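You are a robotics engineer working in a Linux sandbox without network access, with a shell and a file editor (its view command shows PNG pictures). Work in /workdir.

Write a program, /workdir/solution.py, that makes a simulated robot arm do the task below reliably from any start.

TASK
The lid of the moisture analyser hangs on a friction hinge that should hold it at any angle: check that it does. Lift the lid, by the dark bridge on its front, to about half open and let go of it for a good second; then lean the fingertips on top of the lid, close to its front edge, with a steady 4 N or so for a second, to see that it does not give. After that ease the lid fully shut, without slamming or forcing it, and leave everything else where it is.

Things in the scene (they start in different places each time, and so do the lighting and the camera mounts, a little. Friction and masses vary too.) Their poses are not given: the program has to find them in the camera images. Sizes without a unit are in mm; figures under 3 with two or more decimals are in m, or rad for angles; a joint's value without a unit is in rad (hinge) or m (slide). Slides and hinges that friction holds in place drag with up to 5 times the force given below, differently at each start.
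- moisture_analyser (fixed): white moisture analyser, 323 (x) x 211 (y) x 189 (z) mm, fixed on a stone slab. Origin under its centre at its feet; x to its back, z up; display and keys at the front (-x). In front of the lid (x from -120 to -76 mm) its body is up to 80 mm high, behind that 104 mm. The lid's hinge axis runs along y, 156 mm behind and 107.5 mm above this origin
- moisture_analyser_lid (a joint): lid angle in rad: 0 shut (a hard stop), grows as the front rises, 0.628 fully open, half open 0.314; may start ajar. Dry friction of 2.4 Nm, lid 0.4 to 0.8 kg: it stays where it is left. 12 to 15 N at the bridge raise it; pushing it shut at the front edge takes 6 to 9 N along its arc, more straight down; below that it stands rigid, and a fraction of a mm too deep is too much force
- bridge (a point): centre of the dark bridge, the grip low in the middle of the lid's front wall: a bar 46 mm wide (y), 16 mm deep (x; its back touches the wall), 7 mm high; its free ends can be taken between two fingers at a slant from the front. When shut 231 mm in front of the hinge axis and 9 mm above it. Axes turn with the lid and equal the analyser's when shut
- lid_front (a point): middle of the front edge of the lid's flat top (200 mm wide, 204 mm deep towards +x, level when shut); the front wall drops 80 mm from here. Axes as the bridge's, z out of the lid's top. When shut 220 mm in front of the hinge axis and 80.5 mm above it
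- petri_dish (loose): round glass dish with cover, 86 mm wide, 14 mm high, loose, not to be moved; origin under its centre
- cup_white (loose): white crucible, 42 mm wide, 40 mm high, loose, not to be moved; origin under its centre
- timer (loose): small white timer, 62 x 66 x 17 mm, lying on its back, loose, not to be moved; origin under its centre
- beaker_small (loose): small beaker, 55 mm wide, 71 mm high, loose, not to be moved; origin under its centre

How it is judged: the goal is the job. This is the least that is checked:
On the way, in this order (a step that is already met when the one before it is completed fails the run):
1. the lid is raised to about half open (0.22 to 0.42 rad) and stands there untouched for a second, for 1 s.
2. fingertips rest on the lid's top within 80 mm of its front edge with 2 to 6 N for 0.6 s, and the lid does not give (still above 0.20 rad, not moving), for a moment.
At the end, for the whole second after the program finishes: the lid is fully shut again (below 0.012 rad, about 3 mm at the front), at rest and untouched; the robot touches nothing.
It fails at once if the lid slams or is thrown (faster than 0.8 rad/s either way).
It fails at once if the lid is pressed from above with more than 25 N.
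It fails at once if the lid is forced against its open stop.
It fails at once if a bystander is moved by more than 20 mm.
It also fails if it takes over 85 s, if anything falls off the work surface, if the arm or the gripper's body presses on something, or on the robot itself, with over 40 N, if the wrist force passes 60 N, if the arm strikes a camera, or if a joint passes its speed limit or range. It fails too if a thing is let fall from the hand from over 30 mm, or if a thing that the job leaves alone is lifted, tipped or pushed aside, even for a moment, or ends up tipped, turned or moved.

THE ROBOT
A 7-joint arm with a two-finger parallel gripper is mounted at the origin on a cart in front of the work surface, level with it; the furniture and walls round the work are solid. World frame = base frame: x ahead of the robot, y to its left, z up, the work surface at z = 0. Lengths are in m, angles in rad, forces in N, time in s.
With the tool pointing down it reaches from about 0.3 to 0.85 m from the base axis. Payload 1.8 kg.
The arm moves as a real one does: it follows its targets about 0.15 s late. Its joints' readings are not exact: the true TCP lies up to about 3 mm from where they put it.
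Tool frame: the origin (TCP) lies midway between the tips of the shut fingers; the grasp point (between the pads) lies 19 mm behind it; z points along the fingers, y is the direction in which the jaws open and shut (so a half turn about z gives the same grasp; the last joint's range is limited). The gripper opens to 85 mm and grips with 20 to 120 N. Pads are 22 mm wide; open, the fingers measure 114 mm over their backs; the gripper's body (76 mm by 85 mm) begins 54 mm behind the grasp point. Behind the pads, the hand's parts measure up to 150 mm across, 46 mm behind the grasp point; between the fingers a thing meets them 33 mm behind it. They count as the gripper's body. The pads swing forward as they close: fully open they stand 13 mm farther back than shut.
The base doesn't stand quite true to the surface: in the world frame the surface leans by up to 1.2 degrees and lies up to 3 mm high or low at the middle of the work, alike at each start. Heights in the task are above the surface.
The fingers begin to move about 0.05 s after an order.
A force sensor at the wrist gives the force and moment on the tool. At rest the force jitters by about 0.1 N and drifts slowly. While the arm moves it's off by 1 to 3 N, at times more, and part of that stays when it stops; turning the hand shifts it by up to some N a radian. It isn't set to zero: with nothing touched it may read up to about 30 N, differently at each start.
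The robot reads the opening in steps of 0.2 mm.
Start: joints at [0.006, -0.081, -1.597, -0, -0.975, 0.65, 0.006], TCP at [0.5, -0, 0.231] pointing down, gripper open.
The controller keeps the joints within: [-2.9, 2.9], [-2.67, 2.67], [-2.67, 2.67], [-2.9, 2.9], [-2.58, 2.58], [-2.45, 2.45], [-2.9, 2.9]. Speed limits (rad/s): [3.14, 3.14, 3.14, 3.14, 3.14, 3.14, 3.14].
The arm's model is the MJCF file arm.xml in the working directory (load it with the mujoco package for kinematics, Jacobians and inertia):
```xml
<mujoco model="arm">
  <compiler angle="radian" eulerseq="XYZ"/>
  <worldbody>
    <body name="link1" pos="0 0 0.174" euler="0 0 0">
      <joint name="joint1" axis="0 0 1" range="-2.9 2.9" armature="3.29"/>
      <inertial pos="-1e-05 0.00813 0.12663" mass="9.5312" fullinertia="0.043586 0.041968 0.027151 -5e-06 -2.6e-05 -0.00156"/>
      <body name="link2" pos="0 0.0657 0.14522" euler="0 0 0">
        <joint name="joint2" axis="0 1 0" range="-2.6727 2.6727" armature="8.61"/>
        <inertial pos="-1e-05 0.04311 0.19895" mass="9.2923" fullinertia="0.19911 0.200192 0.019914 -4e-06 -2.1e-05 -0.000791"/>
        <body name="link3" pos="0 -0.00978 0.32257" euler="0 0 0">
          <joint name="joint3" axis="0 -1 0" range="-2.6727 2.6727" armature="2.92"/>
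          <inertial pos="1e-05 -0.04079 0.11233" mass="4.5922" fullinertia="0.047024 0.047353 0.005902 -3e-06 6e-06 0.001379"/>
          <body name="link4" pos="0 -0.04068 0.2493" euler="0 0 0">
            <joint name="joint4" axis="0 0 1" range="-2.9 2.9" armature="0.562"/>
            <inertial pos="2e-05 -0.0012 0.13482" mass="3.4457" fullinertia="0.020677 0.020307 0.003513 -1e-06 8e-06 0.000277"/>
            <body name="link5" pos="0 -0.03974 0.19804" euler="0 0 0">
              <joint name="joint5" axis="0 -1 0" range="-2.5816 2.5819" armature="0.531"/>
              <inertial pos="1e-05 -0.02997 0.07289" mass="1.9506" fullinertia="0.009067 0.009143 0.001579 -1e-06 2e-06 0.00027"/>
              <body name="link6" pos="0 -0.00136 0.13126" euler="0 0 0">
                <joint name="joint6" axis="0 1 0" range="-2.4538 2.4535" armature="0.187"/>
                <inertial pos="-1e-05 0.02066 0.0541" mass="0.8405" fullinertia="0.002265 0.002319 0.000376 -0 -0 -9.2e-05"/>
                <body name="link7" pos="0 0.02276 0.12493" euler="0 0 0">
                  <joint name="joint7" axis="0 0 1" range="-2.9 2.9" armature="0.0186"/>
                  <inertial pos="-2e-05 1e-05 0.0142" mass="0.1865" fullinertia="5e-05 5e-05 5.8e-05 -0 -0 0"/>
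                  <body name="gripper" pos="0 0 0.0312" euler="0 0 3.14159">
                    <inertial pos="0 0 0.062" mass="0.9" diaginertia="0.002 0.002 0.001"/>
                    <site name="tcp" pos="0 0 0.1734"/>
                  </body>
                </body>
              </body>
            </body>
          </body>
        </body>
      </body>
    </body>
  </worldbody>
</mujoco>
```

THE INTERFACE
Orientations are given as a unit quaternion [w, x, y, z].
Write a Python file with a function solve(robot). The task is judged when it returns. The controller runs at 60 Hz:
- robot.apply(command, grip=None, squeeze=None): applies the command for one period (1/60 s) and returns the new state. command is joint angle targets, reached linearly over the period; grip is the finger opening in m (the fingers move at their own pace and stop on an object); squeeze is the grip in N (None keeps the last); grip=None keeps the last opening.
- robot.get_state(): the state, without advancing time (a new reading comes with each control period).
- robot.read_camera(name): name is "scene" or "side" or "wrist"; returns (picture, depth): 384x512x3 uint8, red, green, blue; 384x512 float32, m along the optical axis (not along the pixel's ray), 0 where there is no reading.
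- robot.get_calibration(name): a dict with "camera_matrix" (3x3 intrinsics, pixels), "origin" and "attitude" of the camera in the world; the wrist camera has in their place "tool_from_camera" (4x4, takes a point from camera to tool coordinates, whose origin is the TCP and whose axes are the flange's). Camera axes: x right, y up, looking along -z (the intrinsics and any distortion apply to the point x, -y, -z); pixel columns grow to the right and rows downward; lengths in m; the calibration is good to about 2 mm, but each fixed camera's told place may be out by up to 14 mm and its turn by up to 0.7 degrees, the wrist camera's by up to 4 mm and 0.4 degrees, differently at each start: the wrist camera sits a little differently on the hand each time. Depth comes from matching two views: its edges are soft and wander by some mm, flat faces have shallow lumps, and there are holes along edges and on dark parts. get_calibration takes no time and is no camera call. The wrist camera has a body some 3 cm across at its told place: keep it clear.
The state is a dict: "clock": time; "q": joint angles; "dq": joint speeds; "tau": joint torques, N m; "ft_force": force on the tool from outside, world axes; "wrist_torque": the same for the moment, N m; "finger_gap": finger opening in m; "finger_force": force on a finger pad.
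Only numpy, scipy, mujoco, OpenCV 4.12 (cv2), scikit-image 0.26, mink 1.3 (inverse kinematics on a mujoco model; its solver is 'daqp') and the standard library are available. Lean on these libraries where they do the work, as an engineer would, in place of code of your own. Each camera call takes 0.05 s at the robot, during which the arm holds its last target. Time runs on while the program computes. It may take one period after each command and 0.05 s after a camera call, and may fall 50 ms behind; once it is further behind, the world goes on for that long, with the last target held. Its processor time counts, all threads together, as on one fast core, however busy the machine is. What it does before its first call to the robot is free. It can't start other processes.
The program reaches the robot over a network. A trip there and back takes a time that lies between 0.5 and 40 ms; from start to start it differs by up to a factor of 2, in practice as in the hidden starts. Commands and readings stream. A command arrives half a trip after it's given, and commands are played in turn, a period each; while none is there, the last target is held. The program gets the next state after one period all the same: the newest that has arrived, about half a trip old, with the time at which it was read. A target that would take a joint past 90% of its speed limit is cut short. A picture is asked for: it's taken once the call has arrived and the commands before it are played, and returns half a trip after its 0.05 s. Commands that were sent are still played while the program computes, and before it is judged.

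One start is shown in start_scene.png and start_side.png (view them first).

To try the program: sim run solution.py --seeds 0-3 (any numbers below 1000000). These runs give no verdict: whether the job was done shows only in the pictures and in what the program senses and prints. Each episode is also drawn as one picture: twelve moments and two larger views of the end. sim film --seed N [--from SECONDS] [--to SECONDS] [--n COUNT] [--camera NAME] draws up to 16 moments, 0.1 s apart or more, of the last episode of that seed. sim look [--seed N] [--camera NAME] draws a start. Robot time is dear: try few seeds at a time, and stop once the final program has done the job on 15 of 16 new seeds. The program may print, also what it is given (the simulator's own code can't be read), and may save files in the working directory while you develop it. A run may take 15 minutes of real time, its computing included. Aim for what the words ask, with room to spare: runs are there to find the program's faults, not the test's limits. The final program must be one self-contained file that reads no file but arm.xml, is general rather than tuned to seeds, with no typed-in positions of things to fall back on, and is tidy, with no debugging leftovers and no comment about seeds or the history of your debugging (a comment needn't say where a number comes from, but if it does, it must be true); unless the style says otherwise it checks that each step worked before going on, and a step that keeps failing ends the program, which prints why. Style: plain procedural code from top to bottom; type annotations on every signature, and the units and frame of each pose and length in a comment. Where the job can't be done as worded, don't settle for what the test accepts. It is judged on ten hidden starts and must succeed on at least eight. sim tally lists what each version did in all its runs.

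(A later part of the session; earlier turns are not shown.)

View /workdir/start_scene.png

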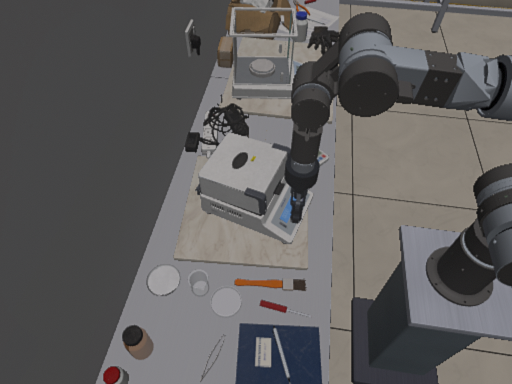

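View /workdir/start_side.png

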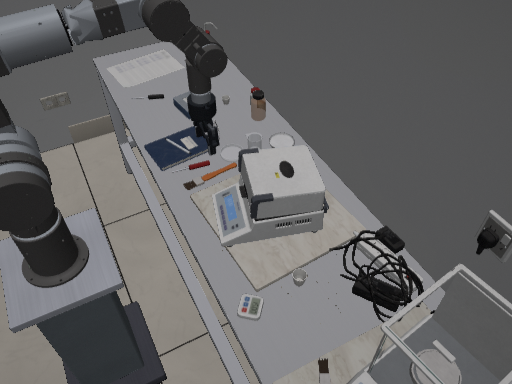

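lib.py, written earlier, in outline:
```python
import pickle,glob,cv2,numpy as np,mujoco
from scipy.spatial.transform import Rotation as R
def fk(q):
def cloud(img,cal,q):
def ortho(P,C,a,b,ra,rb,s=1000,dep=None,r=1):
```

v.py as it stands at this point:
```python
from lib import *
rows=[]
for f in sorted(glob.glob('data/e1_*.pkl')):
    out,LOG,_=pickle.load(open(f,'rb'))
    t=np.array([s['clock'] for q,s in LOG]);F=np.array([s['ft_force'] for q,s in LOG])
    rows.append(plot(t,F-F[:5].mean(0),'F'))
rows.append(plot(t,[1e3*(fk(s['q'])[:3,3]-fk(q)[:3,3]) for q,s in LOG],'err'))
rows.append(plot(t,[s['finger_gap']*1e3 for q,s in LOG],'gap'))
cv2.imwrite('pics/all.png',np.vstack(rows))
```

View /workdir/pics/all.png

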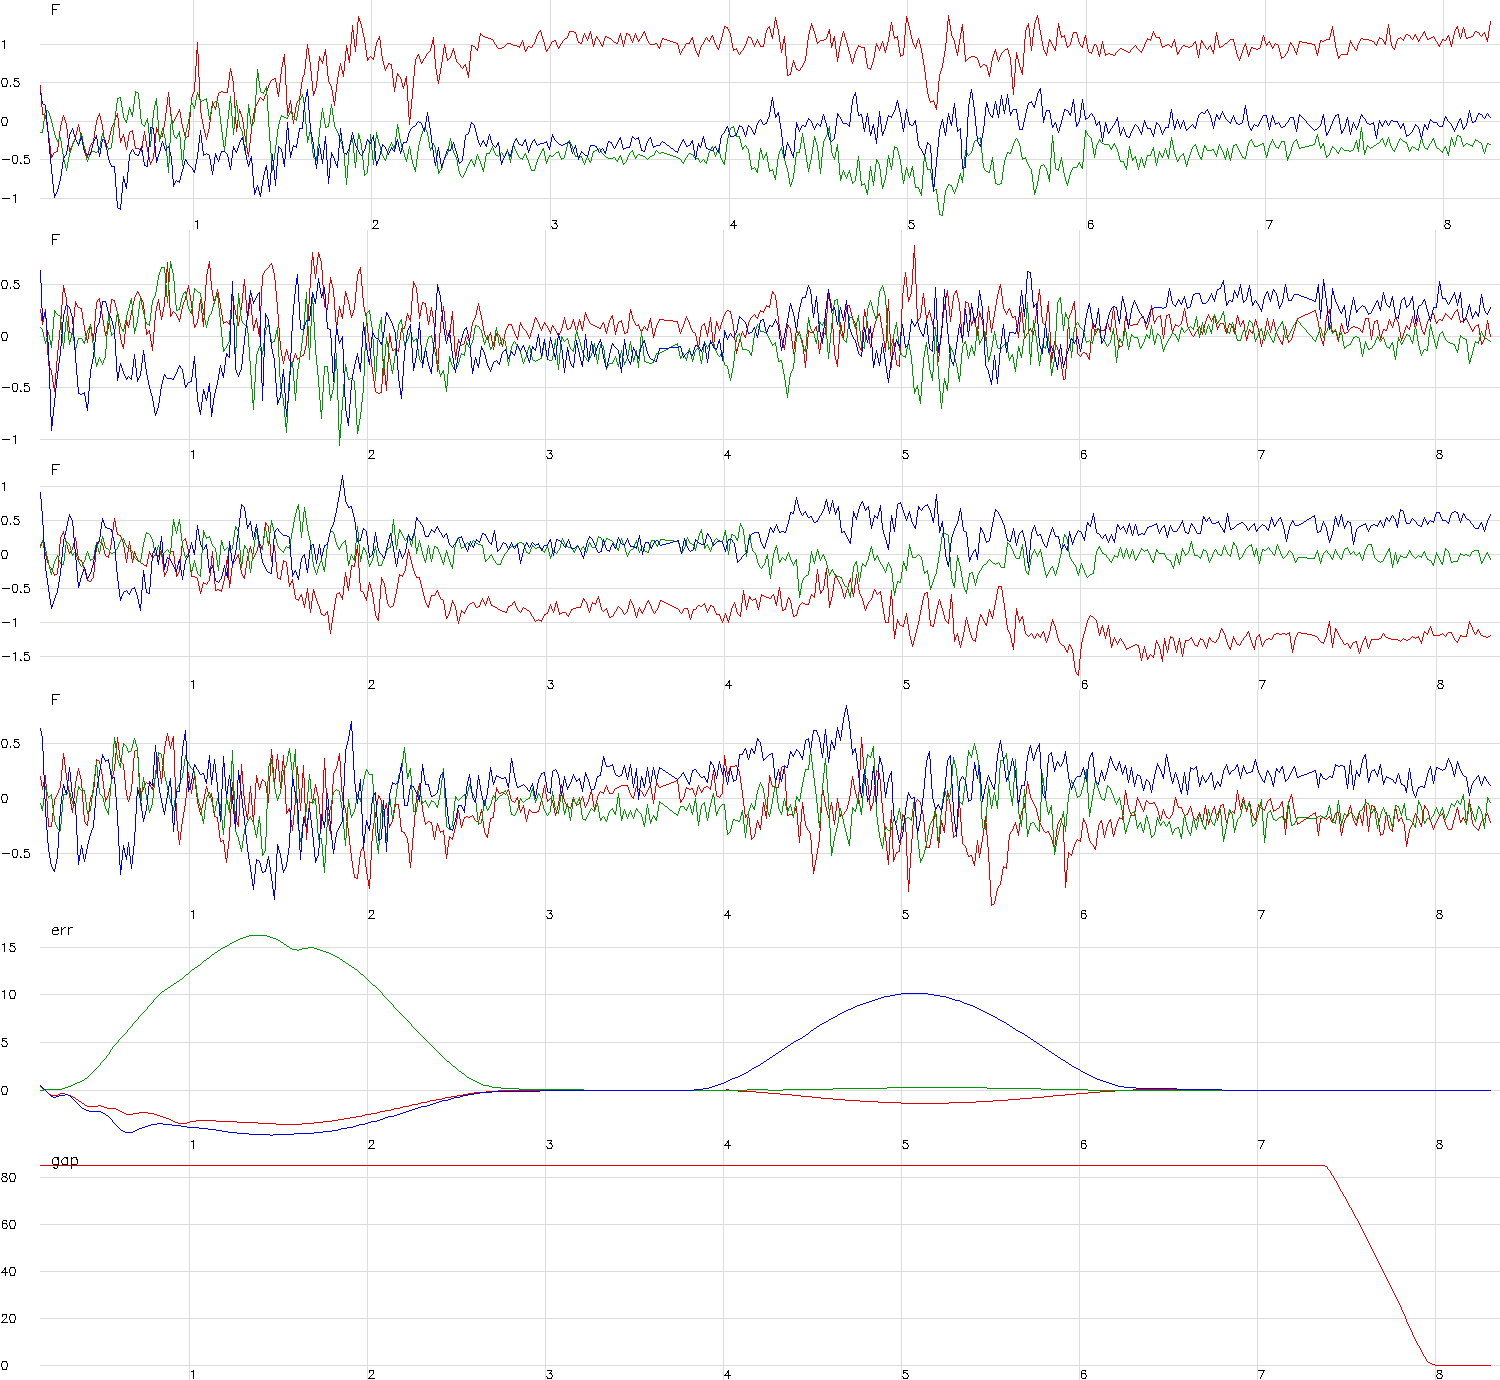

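```bash
cd /workdir; cat > solution.py <<'E'
"""Check the friction hinge of a moisture analyser's lid: lift it, let go, lean on it, shut it.

Units are m, rad, N and s. A pose is a 4x4 matrix taking local points to the frame named.
Frames:
  world  the robot's base frame.
  lid    origin in the middle of the front edge of the lid's top; x to the back, z out of the top.
  hinge  origin in the middle of the hinge axis; the axes of the lid when it is shut.
  tool   origin at the TCP; z along the fingers, y along the jaws' travel, x towards the camera.
"""
from typing import Any

import cv2
import mink
import mujoco
import numpy as np
from scipy import ndimage
from scipy.spatial.transform import Rotation, Slerp

DT = 1 / 60                                      # s, control period
X, Y, Z = np.eye(3)

# The analyser.
HINGE_IN_LID = np.array([0.220, 0.0, -0.0805])   # m, lid frame
HINGE_HEIGHT = 0.1075                            # m above the slab
LID_SIZE = 0.204                                 # m, side of the lid's nearly square top
BRIDGE_TOP = np.array([-0.011, 0.0, -0.068])     # m, lid frame, middle of the bridge's top face
BRIDGE_WIDTH = 0.046                             # m
HALF_OPEN = 0.314                                # rad

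# The hand. A slant is the angle by which the fingers dip below the x axis of a frame.
PAD_HALF_WIDTH = 0.011                           # m, along tool x
VIEW_POINT = np.array([-0.065, 0.0, 0.005])      # m, lid frame, TCP while looking at the lid
VIEW_SLANT = np.radians(55)
GRASP_POINT = np.array([-0.003, 0.0, -0.069])    # m, lid frame, pads' upper corner at the wall
GRASP_SLANT = np.radians(50)
WIDE_GAP = 0.085                                 # m
STRADDLE_GAP = 0.064                             # m, opening that clears the bridge's ends
SQUEEZE = 60.0                                   # N
PRESS_POINT = np.array([0.015, 0.0, 0.0])        # m, lid frame, where the fingertips lean
PRESS_SLANT = np.radians(80)                     # in the hinge frame
LEAN_FORCE = 4.0                                 # N
TRIES = 3

MODEL = mujoco.MjModel.from_xml_path("arm.xml")
MEASURED = mink.Configuration(MODEL)
COMMANDED = mink.Configuration(MODEL)
TOOL_TASK = mink.FrameTask("tcp", "site", position_cost=1.0, orientation_cost=0.3, lm_damping=1e-3)
POSTURE_TASK = mink.PostureTask(MODEL, cost=1e-3)
LIMITS = [mink.ConfigurationLimit(MODEL, min_distance_from_limits=0.05),
          mink.VelocityLimit(MODEL, {f"joint{i}": 1.5 for i in range(1, 8)})]


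class StepFailed(Exception):
    """A step of the job did not work; the message says why."""


# ---------------------------------------------------------------- geometry

def make_pose(position: np.ndarray, axes: np.ndarray = np.eye(3)) -> np.ndarray:
    """Pose from a position (m) and a rotation matrix, in the frame they are given in."""
    pose = np.eye(4)
    pose[:3, :3], pose[:3, 3] = axes, position
    return pose


def pitch(angle: float) -> np.ndarray:
    """Pose that turns by an angle (rad) about its own y axis."""
    return make_pose(np.zeros(3), Rotation.from_rotvec(angle * Y).as_matrix())


def to_local(frame: np.ndarray, points: np.ndarray) -> np.ndarray:
    """World points (m) in a frame whose world pose is given."""
    return (points - frame[:3, 3]) @ frame[:3, :3]


def lid_pose(hinge: np.ndarray, angle: float) -> np.ndarray:
    """World pose of the lid at an angle (rad), from the hinge's world pose."""
    return hinge @ pitch(angle) @ make_pose(-HINGE_IN_LID)


def lid_angle(hinge: np.ndarray, lid: np.ndarray) -> float:
    """Angle (rad) at which the lid's front edge stands; both poses are in the world frame."""
    edge = to_local(hinge, lid[:3, 3])
    return float(np.arctan2(edge[2], -edge[0]) - np.arctan2(-HINGE_IN_LID[2], HINGE_IN_LID[0]))


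def slanted(point: np.ndarray, slant: float) -> np.ndarray:
    """Tool pose with the TCP at a point (m) and at a slant (rad), in the point's frame."""
    return make_pose(point) @ pitch(slant - np.pi / 2) @ np.diag([1.0, -1.0, -1.0, 1.0])


def press_pose(hinge: np.ndarray, angle: float, height: float) -> np.ndarray:
    """World tool pose with the shut fingertips' lowest edge a height (m) over the lid's top."""
    point = lid_pose(np.eye(4), angle) @ np.append(PRESS_POINT + height * Z, 1.0)  # m, hinge frame
    return hinge @ slanted(point[:3], PRESS_SLANT) @ make_pose(PAD_HALF_WIDTH * X)


# ---------------------------------------------------------------- moving and feeling

def measured_pose(robot: Any) -> np.ndarray:
    """World pose of the tool according to the joints' readings."""
    MEASURED.update(robot.get_state()["q"])
    return MEASURED.get_transform_frame_to_world("tcp", "site").as_matrix()


def commanded_pose() -> np.ndarray:
    """World pose of the tool at the latest joint targets."""
    return COMMANDED.get_transform_frame_to_world("tcp", "site").as_matrix()


def step(robot: Any, pose: np.ndarray, gap: float | None = None) -> np.ndarray:
    """Command a world tool pose and a finger gap (m) for a period; return the raw force (N, world)."""
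    TOOL_TASK.set_target(mink.SE3.from_matrix(pose))
    speed = mink.solve_ik(COMMANDED, [TOOL_TASK, POSTURE_TASK], DT, "daqp", limits=LIMITS)
    COMMANDED.integrate_inplace(speed, DT)
    return np.array(robot.apply(COMMANDED.q, gap, SQUEEZE)["ft_force"])


def rest(robot: Any, duration: float, gap: float | None = None) -> np.ndarray:
    """Hold still for a duration (s); return the mean raw force (N, world) of its last 0.2 s."""
    forces = [robot.apply(COMMANDED.q, gap, SQUEEZE)["ft_force"] for _ in range(round(duration / DT))]
    return np.mean(forces[-round(0.2 / DT):], axis=0)


def ease(duration: float) -> np.ndarray:
    """Shares of a path, one a period, that start and stop smoothly within a duration (s)."""
    return (1 - np.cos(np.linspace(0, np.pi, round(duration / DT) + 1)[1:])) / 2


def move(robot: Any, goal: np.ndarray, gap: float | None = None) -> None:
    """Take the tool through free space in a straight line to a world pose, with a finger gap (m)."""
    start = commanded_pose()
    ends = Rotation.from_matrix([start[:3, :3], goal[:3, :3]])
    travel = goal[:3, 3] - start[:3, 3]          # m, world
    duration = 0.4 + max(np.linalg.norm(travel) / 0.13, (ends[0].inv() * ends[1]).magnitude() / 0.5)
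    shares = ease(duration)
    zero = np.array(robot.get_state()["ft_force"])
    for share, axes in zip(shares, Slerp([0, 1], ends)(shares).as_matrix()):
        force = step(robot, make_pose(start[:3, 3] + share * travel, axes), gap) - zero
        if np.linalg.norm(force) > 12 and force @ travel < 0:
            raise StepFailed("the hand met something where the way should be free")
    if np.linalg.norm(commanded_pose() - goal) > 0.005:
        raise StepFailed("the arm cannot reach the lid")


def feel(robot: Any, direction: np.ndarray, speed: float, reach: float, zero: np.ndarray) -> bool:
    """Creep along a world direction at a speed (m/s), up to a reach (m), until the hand touches.

    The hand stays where it touched. zero is the force reading (N, world) with nothing touched.
    """
    start = commanded_pose()
    pressed = 0
    for depth in np.arange(0, reach, speed * DT):
        force = step(robot, make_pose(depth * direction) @ start) - zero
        pressed = pressed + 1 if -force @ direction > 1.5 else 0
        if pressed >= 2:
            step(robot, make_pose((depth - 0.15 * speed) * direction) @ start)
            return True
    return False


def yielding(force: np.ndarray) -> np.ndarray:
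    """Shift (m) in one period that gives way to a force (N), in the force's frame."""
    beyond_noise = force - np.clip(force, -1.0, 1.0)
    return np.clip(1.5e-4 * beyond_noise, -0.004, 0.004) * DT


# ---------------------------------------------------------------- seeing

def point_cloud(robot: Any, camera: str) -> np.ndarray:
    """The points (m, world) in a camera's depth picture."""
    depth = robot.read_camera(camera)[1]
    calibration = robot.get_calibration(camera)
    if camera == "wrist":
        pose = measured_pose(robot) @ calibration["tool_from_camera"]
    else:
        attitude = Rotation.from_quat(calibration["attitude"], scalar_first=True)
        pose = make_pose(calibration["origin"], attitude.as_matrix())
    (fx, _, cx), (_, fy, cy), _ = calibration["camera_matrix"]
    rows, columns = np.nonzero(depth)
    rays = np.column_stack([(columns - cx) / fx, (cy - rows) / fy, -np.ones(len(rows))])
    return (rays * depth[rows, columns, None]) @ pose[:3, :3].T + pose[:3, 3]


def in_box(points: np.ndarray, low: tuple, high: tuple) -> np.ndarray:
    """Mask of the points between two corners (m, all in one frame)."""
    return np.all((points > low) & (points < high), axis=1)


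def fit_plane(points: np.ndarray, normal: np.ndarray, name: str) -> tuple[np.ndarray, np.ndarray]:
    """A point (m) on the main plane among points and its normal, from a rough normal; all world."""
    if len(points) < 200:
        raise StepFailed(f"the {name} is not in view")
    centre = np.median(points, axis=0)
    for tolerance in (0.012, 0.006, 0.003, 0.002, 0.002):    # m
        inliers = points[np.abs((points - centre) @ normal) < tolerance]
        if len(inliers) < 0.3 * len(points):
            raise StepFailed(f"the {name} does not look flat")
        centre = inliers.mean(axis=0)
        thinnest = np.linalg.eigh(np.cov(inliers.T))[1][:, 0]
        normal = thinnest * np.sign(thinnest @ normal)
    return centre, normal


def find_lid(robot: Any) -> np.ndarray:
    """Rough world pose of the lid from the fixed cameras: a high square with a low deck before it."""
    low, high = (0.2, -0.7, 0.03), (1.1, 0.7, 0.32)          # m, world, the space within reach
    cell = 0.008                                             # m
    points = np.vstack([point_cloud(robot, camera) for camera in ("side", "scene")])
    points = points[in_box(points, low, high)]
    tall = points[points[:, 2] > 0.17]
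    cells = tuple(((tall[:, :2] - low[:2]) / cell).astype(int).T)
    grid = np.zeros(np.ceil(np.subtract(high, low)[:2] / cell).astype(int) + 1, bool)
    grid[cells] = True
    labels, count = ndimage.label(ndimage.binary_opening(ndimage.binary_closing(grid), np.ones((5, 5))))

    best_score, best = 100, None
    for label in range(1, count + 1):
        patch = tall[labels[cells] == label]
        centre, sides, degrees = cv2.minAreaRect(patch[:, :2].astype(np.float32))
        if np.abs(np.array(sides) - LID_SIZE).max() > 0.07:
            continue
        for quarter in range(4):
            axes = Rotation.from_euler("z", degrees + 90 * quarter, degrees=True).as_matrix()
            lid = make_pose([*centre, np.median(patch[:, 2])], axes) @ make_pose(-LID_SIZE / 2 * X)
            deck = in_box(to_local(lid, points), (-0.09, -0.08, -0.18), (-0.03, 0.08, -0.08))
            if deck.sum() > best_score:
                best_score, best = deck.sum(), lid
    if best is None:
        raise StepFailed("the fixed cameras do not show the analyser")
    return best


def fit_lid(points: np.ndarray, lid: np.ndarray) -> np.ndarray:
    """World pose of the lid from its top, front wall and bridge among world points, given a rough one."""
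    for margin in (0.03, 0.012, 0.006):                      # m
        local = to_local(lid, points)
        on_top = in_box(local, (0.02, -0.07, -margin), (0.11, 0.07, margin))
        on_wall = in_box(local, (-margin, -0.065, -0.05), (margin, 0.065, -0.015))
        top, up = fit_plane(points[on_top], lid[:3, 2], "lid's top")
        wall, back = fit_plane(points[on_wall], lid[:3, 0], "lid's front wall")
        left = np.cross(up, back) / np.linalg.norm(np.cross(up, back))
        edge = np.linalg.solve([up, back, left], [up @ top, back @ wall, left @ lid[:3, 3]])
        lid = make_pose(edge, np.column_stack([np.cross(left, up), left, up]))

    local = to_local(lid, points)
    across = local[in_box(local - BRIDGE_TOP, (-0.006, -0.06, -0.003), (0.003, 0.06, 0.003)), 1]
    ends = np.percentile(across, [2, 98]) if len(across) > 50 else np.zeros(2)    # m, lid y
    if abs(np.ptp(ends) - BRIDGE_WIDTH) > 0.01:
        raise StepFailed("the bridge is not to be seen on the lid's front")
    return lid @ make_pose(ends.mean() * Y)


def fit_hinge(points: np.ndarray, lid: np.ndarray) -> np.ndarray:
    """World pose of the hinge from the lid's world pose and the slab among world points."""
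    axis = (lid @ make_pose(HINGE_IN_LID))[:3, 3]            # m, world
    left = lid[:3, 1]
    hinge = make_pose(axis, np.column_stack([np.cross(left, Z), left, Z]))
    local = to_local(hinge, points) + HINGE_HEIGHT * Z
    _, up = fit_plane(points[in_box(local, (-0.32, -0.17, -0.012), (0.0, 0.17, 0.012))], Z, "slab")
    back = np.cross(left, up) / np.linalg.norm(np.cross(left, up))
    return make_pose(axis, np.column_stack([back, left, np.cross(back, left)]))


def look(robot: Any, lid: np.ndarray) -> tuple[np.ndarray, np.ndarray]:
    """World poses of the lid and the hinge as the wrist camera sees them, from a rough lid pose."""
    move(robot, lid @ slanted(VIEW_POINT, VIEW_SLANT), WIDE_GAP)
    for tries_left in reversed(range(TRIES)):
        rest(robot, 0.5)
        points = point_cloud(robot, "wrist")
        try:
            seen = fit_lid(points, lid)
            return seen, fit_hinge(points, seen)
        except StepFailed:
            if not tries_left:
                raise
            move(robot, commanded_pose() @ make_pose(-0.02 * Z))
E
cp solution.py part1.py
cat part1.py > e2.py; cat >> e2.py <<'E'
import pickle,time
class Rec:
    def __init__(s,r): s.r=r;s.log=[];s.imgs=[]
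    def apply(s,q,g=None,sq=None):
        st=s.r.apply(q,g,sq);s.log.append((np.array(q),st));return st
    def get_state(s): return s.r.get_state()
    def get_calibration(s,n): return s.r.get_calibration(n)
    def read_camera(s,n):
        im=s.r.read_camera(n);s.imgs.append((im,s.r.get_calibration(n),s.r.get_state()['q']));return im
def job(robot):
    q=robot.get_state()['q'];COMMANDED.update(q);POSTURE_TASK.set_target(q)
    T=lambda m:print(m,round(robot.get_state()['clock'],2))
    lid=find_lid(robot)
    move(robot,make_pose(.05*Z)@lid@slanted(VIEW_POINT,VIEW_SLANT))
    lid,hinge=look(robot,lid);a=lid_angle(hinge,lid);T(('angle',a))
    G=slanted(GRASP_POINT,GRASP_SLANT)@make_pose(-PAD_HALF_WIDTH*X+.003*Z)
    move(robot,lid@make_pose(-.025*X)@G,STRADDLE_GAP)
    move(robot,lid@make_pose(-.006*X)@G)
    zero=rest(robot,.5)
    print(feel(robot,lid[:3,0],.004,.02,zero),to_local(lid,commanded_pose()[:3,3])-G[:3,3]);T('touch')
    rest(robot,.4)
    move(robot,make_pose(-.004*lid[:3,0])@commanded_pose())
    zero=rest(robot,.4);pose=commanded_pose()
    for g in np.linspace(STRADDLE_GAP,.04,180):
        f=step(robot,pose,g)-zero;pose=make_pose(yielding(f))@pose
    for i in range(60):
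        f=step(robot,pose,0.)-zero;pose=make_pose(yielding(f))@pose
    T(('grasped',robot.get_state()['finger_gap'],to_local(lid,commanded_pose()[:3,3])-G[:3,3]))
    robot.read_camera('wrist')
    hold=np.linalg.inv(lid)@pose
    for s in ease(4):
        L=lid_pose(hinge,a+s*(HALF_OPEN-a));f=(step(robot,L@hold)-zero)@L[:3,:3]
        if np.linalg.norm(f)>45: T('too much');break
        hold=make_pose(yielding(f)*[1,1,0])@hold
    rest(robot,.4);T('lifted');robot.read_camera('wrist')
    rest(robot,.6,STRADDLE_GAP)
    move(robot,make_pose(-.03*L[:3,0])@commanded_pose())
    lid,h2=look(robot,L);a=lid_angle(hinge,lid);T(('angle',a,lid_angle(h2,lid)))
    move(robot,make_pose(.04*Z)@commanded_pose(),0.)
    move(robot,press_pose(hinge,a,.03));move(robot,press_pose(hinge,a,.007))
    zero=rest(robot,.5);n=lid[:3,2]
    print(feel(robot,-n,.002,.015,zero),(commanded_pose()-press_pose(hinge,a,0))[:3,3]@n);T('touch')
    pose=commanded_pose()
    for i in range(240):
        f=(step(robot,pose)-zero)@n;pose=make_pose(n*1e-4*(f-4)*DT)@pose
    h=(commanded_pose()-press_pose(hinge,a,0))[:3,3]@n;T(('leaned',h))
    b=a
    while b>-.04:
        b-=DT*np.clip((b-.02)*1.,.01,min(.08,.01+(a-b)*2))
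        f=(step(robot,press_pose(hinge,b,h))-zero)@lid_pose(hinge,b)[:3,2]
        if f>17: T(('stop',b,f));break
    rest(robot,.3)
    move(robot,press_pose(hinge,0,.03))
    move(robot,lid_pose(hinge,0)@slanted(VIEW_POINT+.03*Z,VIEW_SLANT))
    lid,h2=look(robot,lid_pose(hinge,0));a=lid_angle(hinge,lid);T(('angle',a,lid_angle(h2,lid)))
def solve(robot):
    r=Rec(robot)
    try: job(r)
    finally: pickle.dump((r.imgs,r.log),open(f'data/e2_{time.time_ns()}.pkl','wb'))
E
sim run e2.py --seeds 0
cat > pl.py <<'E'
from lib import *
import sys
f=sorted(glob.glob(sys.argv[1]))[int(sys.argv[2])];imgs,LOG=pickle.load(open(f,'rb'))[:2]
if len(sys.argv)>3: LOG=[l for l in LOG if float(sys.argv[3])<l[1]['clock']<float(sys.argv[4])]
t=np.array([s['clock'] for q,s in LOG]);F=np.array([s['ft_force'] for q,s in LOG])
A=np.array([fk(s['q'])[:3,3] for q,s in LOG])*1e3;C=np.array([fk(q)[:3,3] for q,s in LOG])*1e3
cv2.imwrite('pics/all.png',np.vstack([plot(t,F-F[:10].mean(0),'F',H=450),plot(t,A-C,'err',ylim=(-2,2)),plot(t,A-A[0],'pos'),plot(t,[(s['finger_gap']*1e3,s['finger_force']) for q,s in LOG],'gap')]))
E
python pl.py 'data/e2_*' -1
```

View /workdir/pics/all.png

```text
seed 0: stopped at 43.59 s: the program stopped with an error, or used up its computing time (43.59 s, 0.12 s of it while the program computed)
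  peaks (forces smoothed over 0.04 s; joint_speed as a share of its limit): {'wrist_N': 24.84, 'joint_speed': 0.18}
  printed:
    Traceback (most recent call last):
      File "/workdir/e2.py", line 335, in solve
        try: job(r)
             ~~~^^^
      File "/workdir/e2.py", line 330, in job
        move(robot,press_pose(hinge,0,.03))
        ~~~~^^^^^^^^^^^^^^^^^^^^^^^^^^^^^^^
      File "/workdir/e2.py", line 141, in move
        raise StepFailed("the hand met something where the way should be free")
    program.StepFailed: the hand met something where the way should be free
    ('angle', 0.07006068408256516) 3.42
    True [ 8.00477609e-03 -2.03313088e-06  3.28307521e-06]
    touch 9.12
    ('grasped', 0.044084, array([3.52385006e-03, 5.44047684e-05, 4.41508911e-04])) 14.36
    lifted 18.82
    ('angle', 0.29588408749529677, 0.2907551099231505) 21.85
    True -0.002535530618556568
    touch 29.77
    ('leaned', np.float64(-0.0024837489135016576)) 33.77
    ('stop', np.float64(-0.01053207490614888), np.float64(17.288165767643655)) 42.95
seed 0 drawn, picture: /workdir/pics/film_9_0.png
1 run
```

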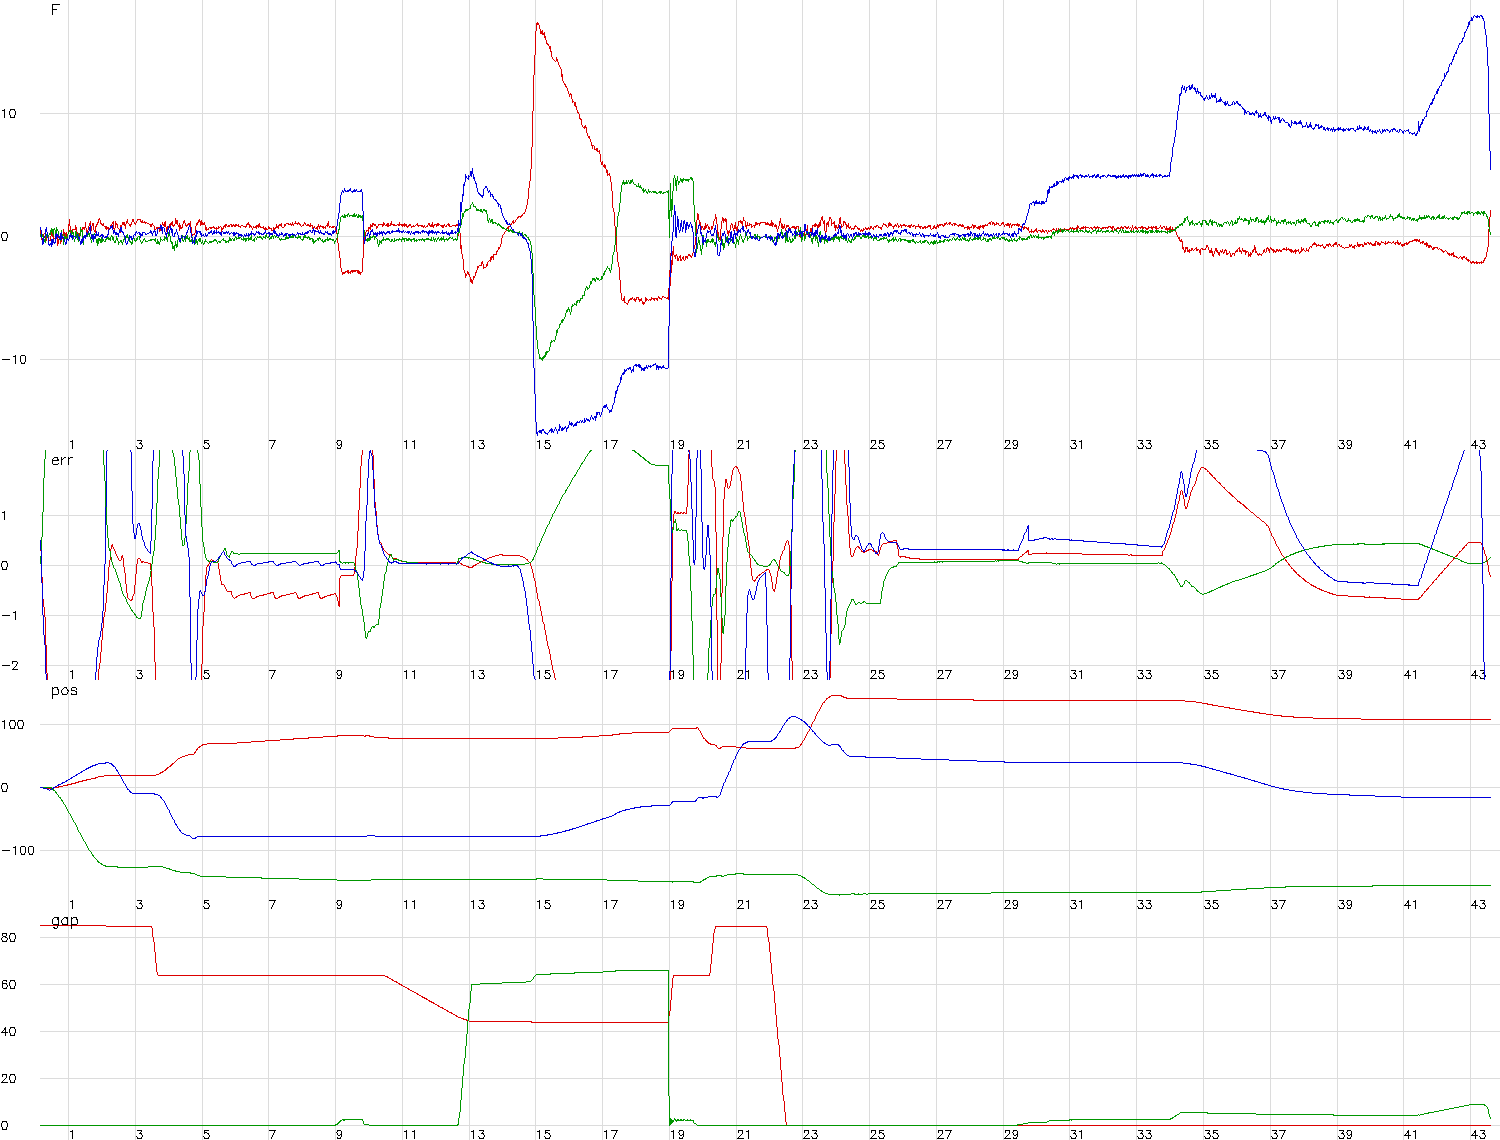

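```bash
cd /workdir; sed -i 's/ylim=(-2,2)/ylim=(-10,10)/' pl.py; python pl.py 'data/e2_*' -1 8 22; python - <<'E'
from lib import *
imgs,LOG=pickle.load(open(sorted(glob.glob('data/e2_*'))[-1],'rb'))
cv2.imwrite('pics/w.png',np.hstack([cv2.resize((255*(i[0][0][100:330,130:400,::-1]/255)**.55).astype(np.uint8),None,fx=3,fy=3,interpolation=cv2.INTER_CUBIC) for i in imgs[3:5]]))
E
```

View /workdir/pics/all.png

View /workdir/pics/w.png

View /workdir/pics/film_9_0.png

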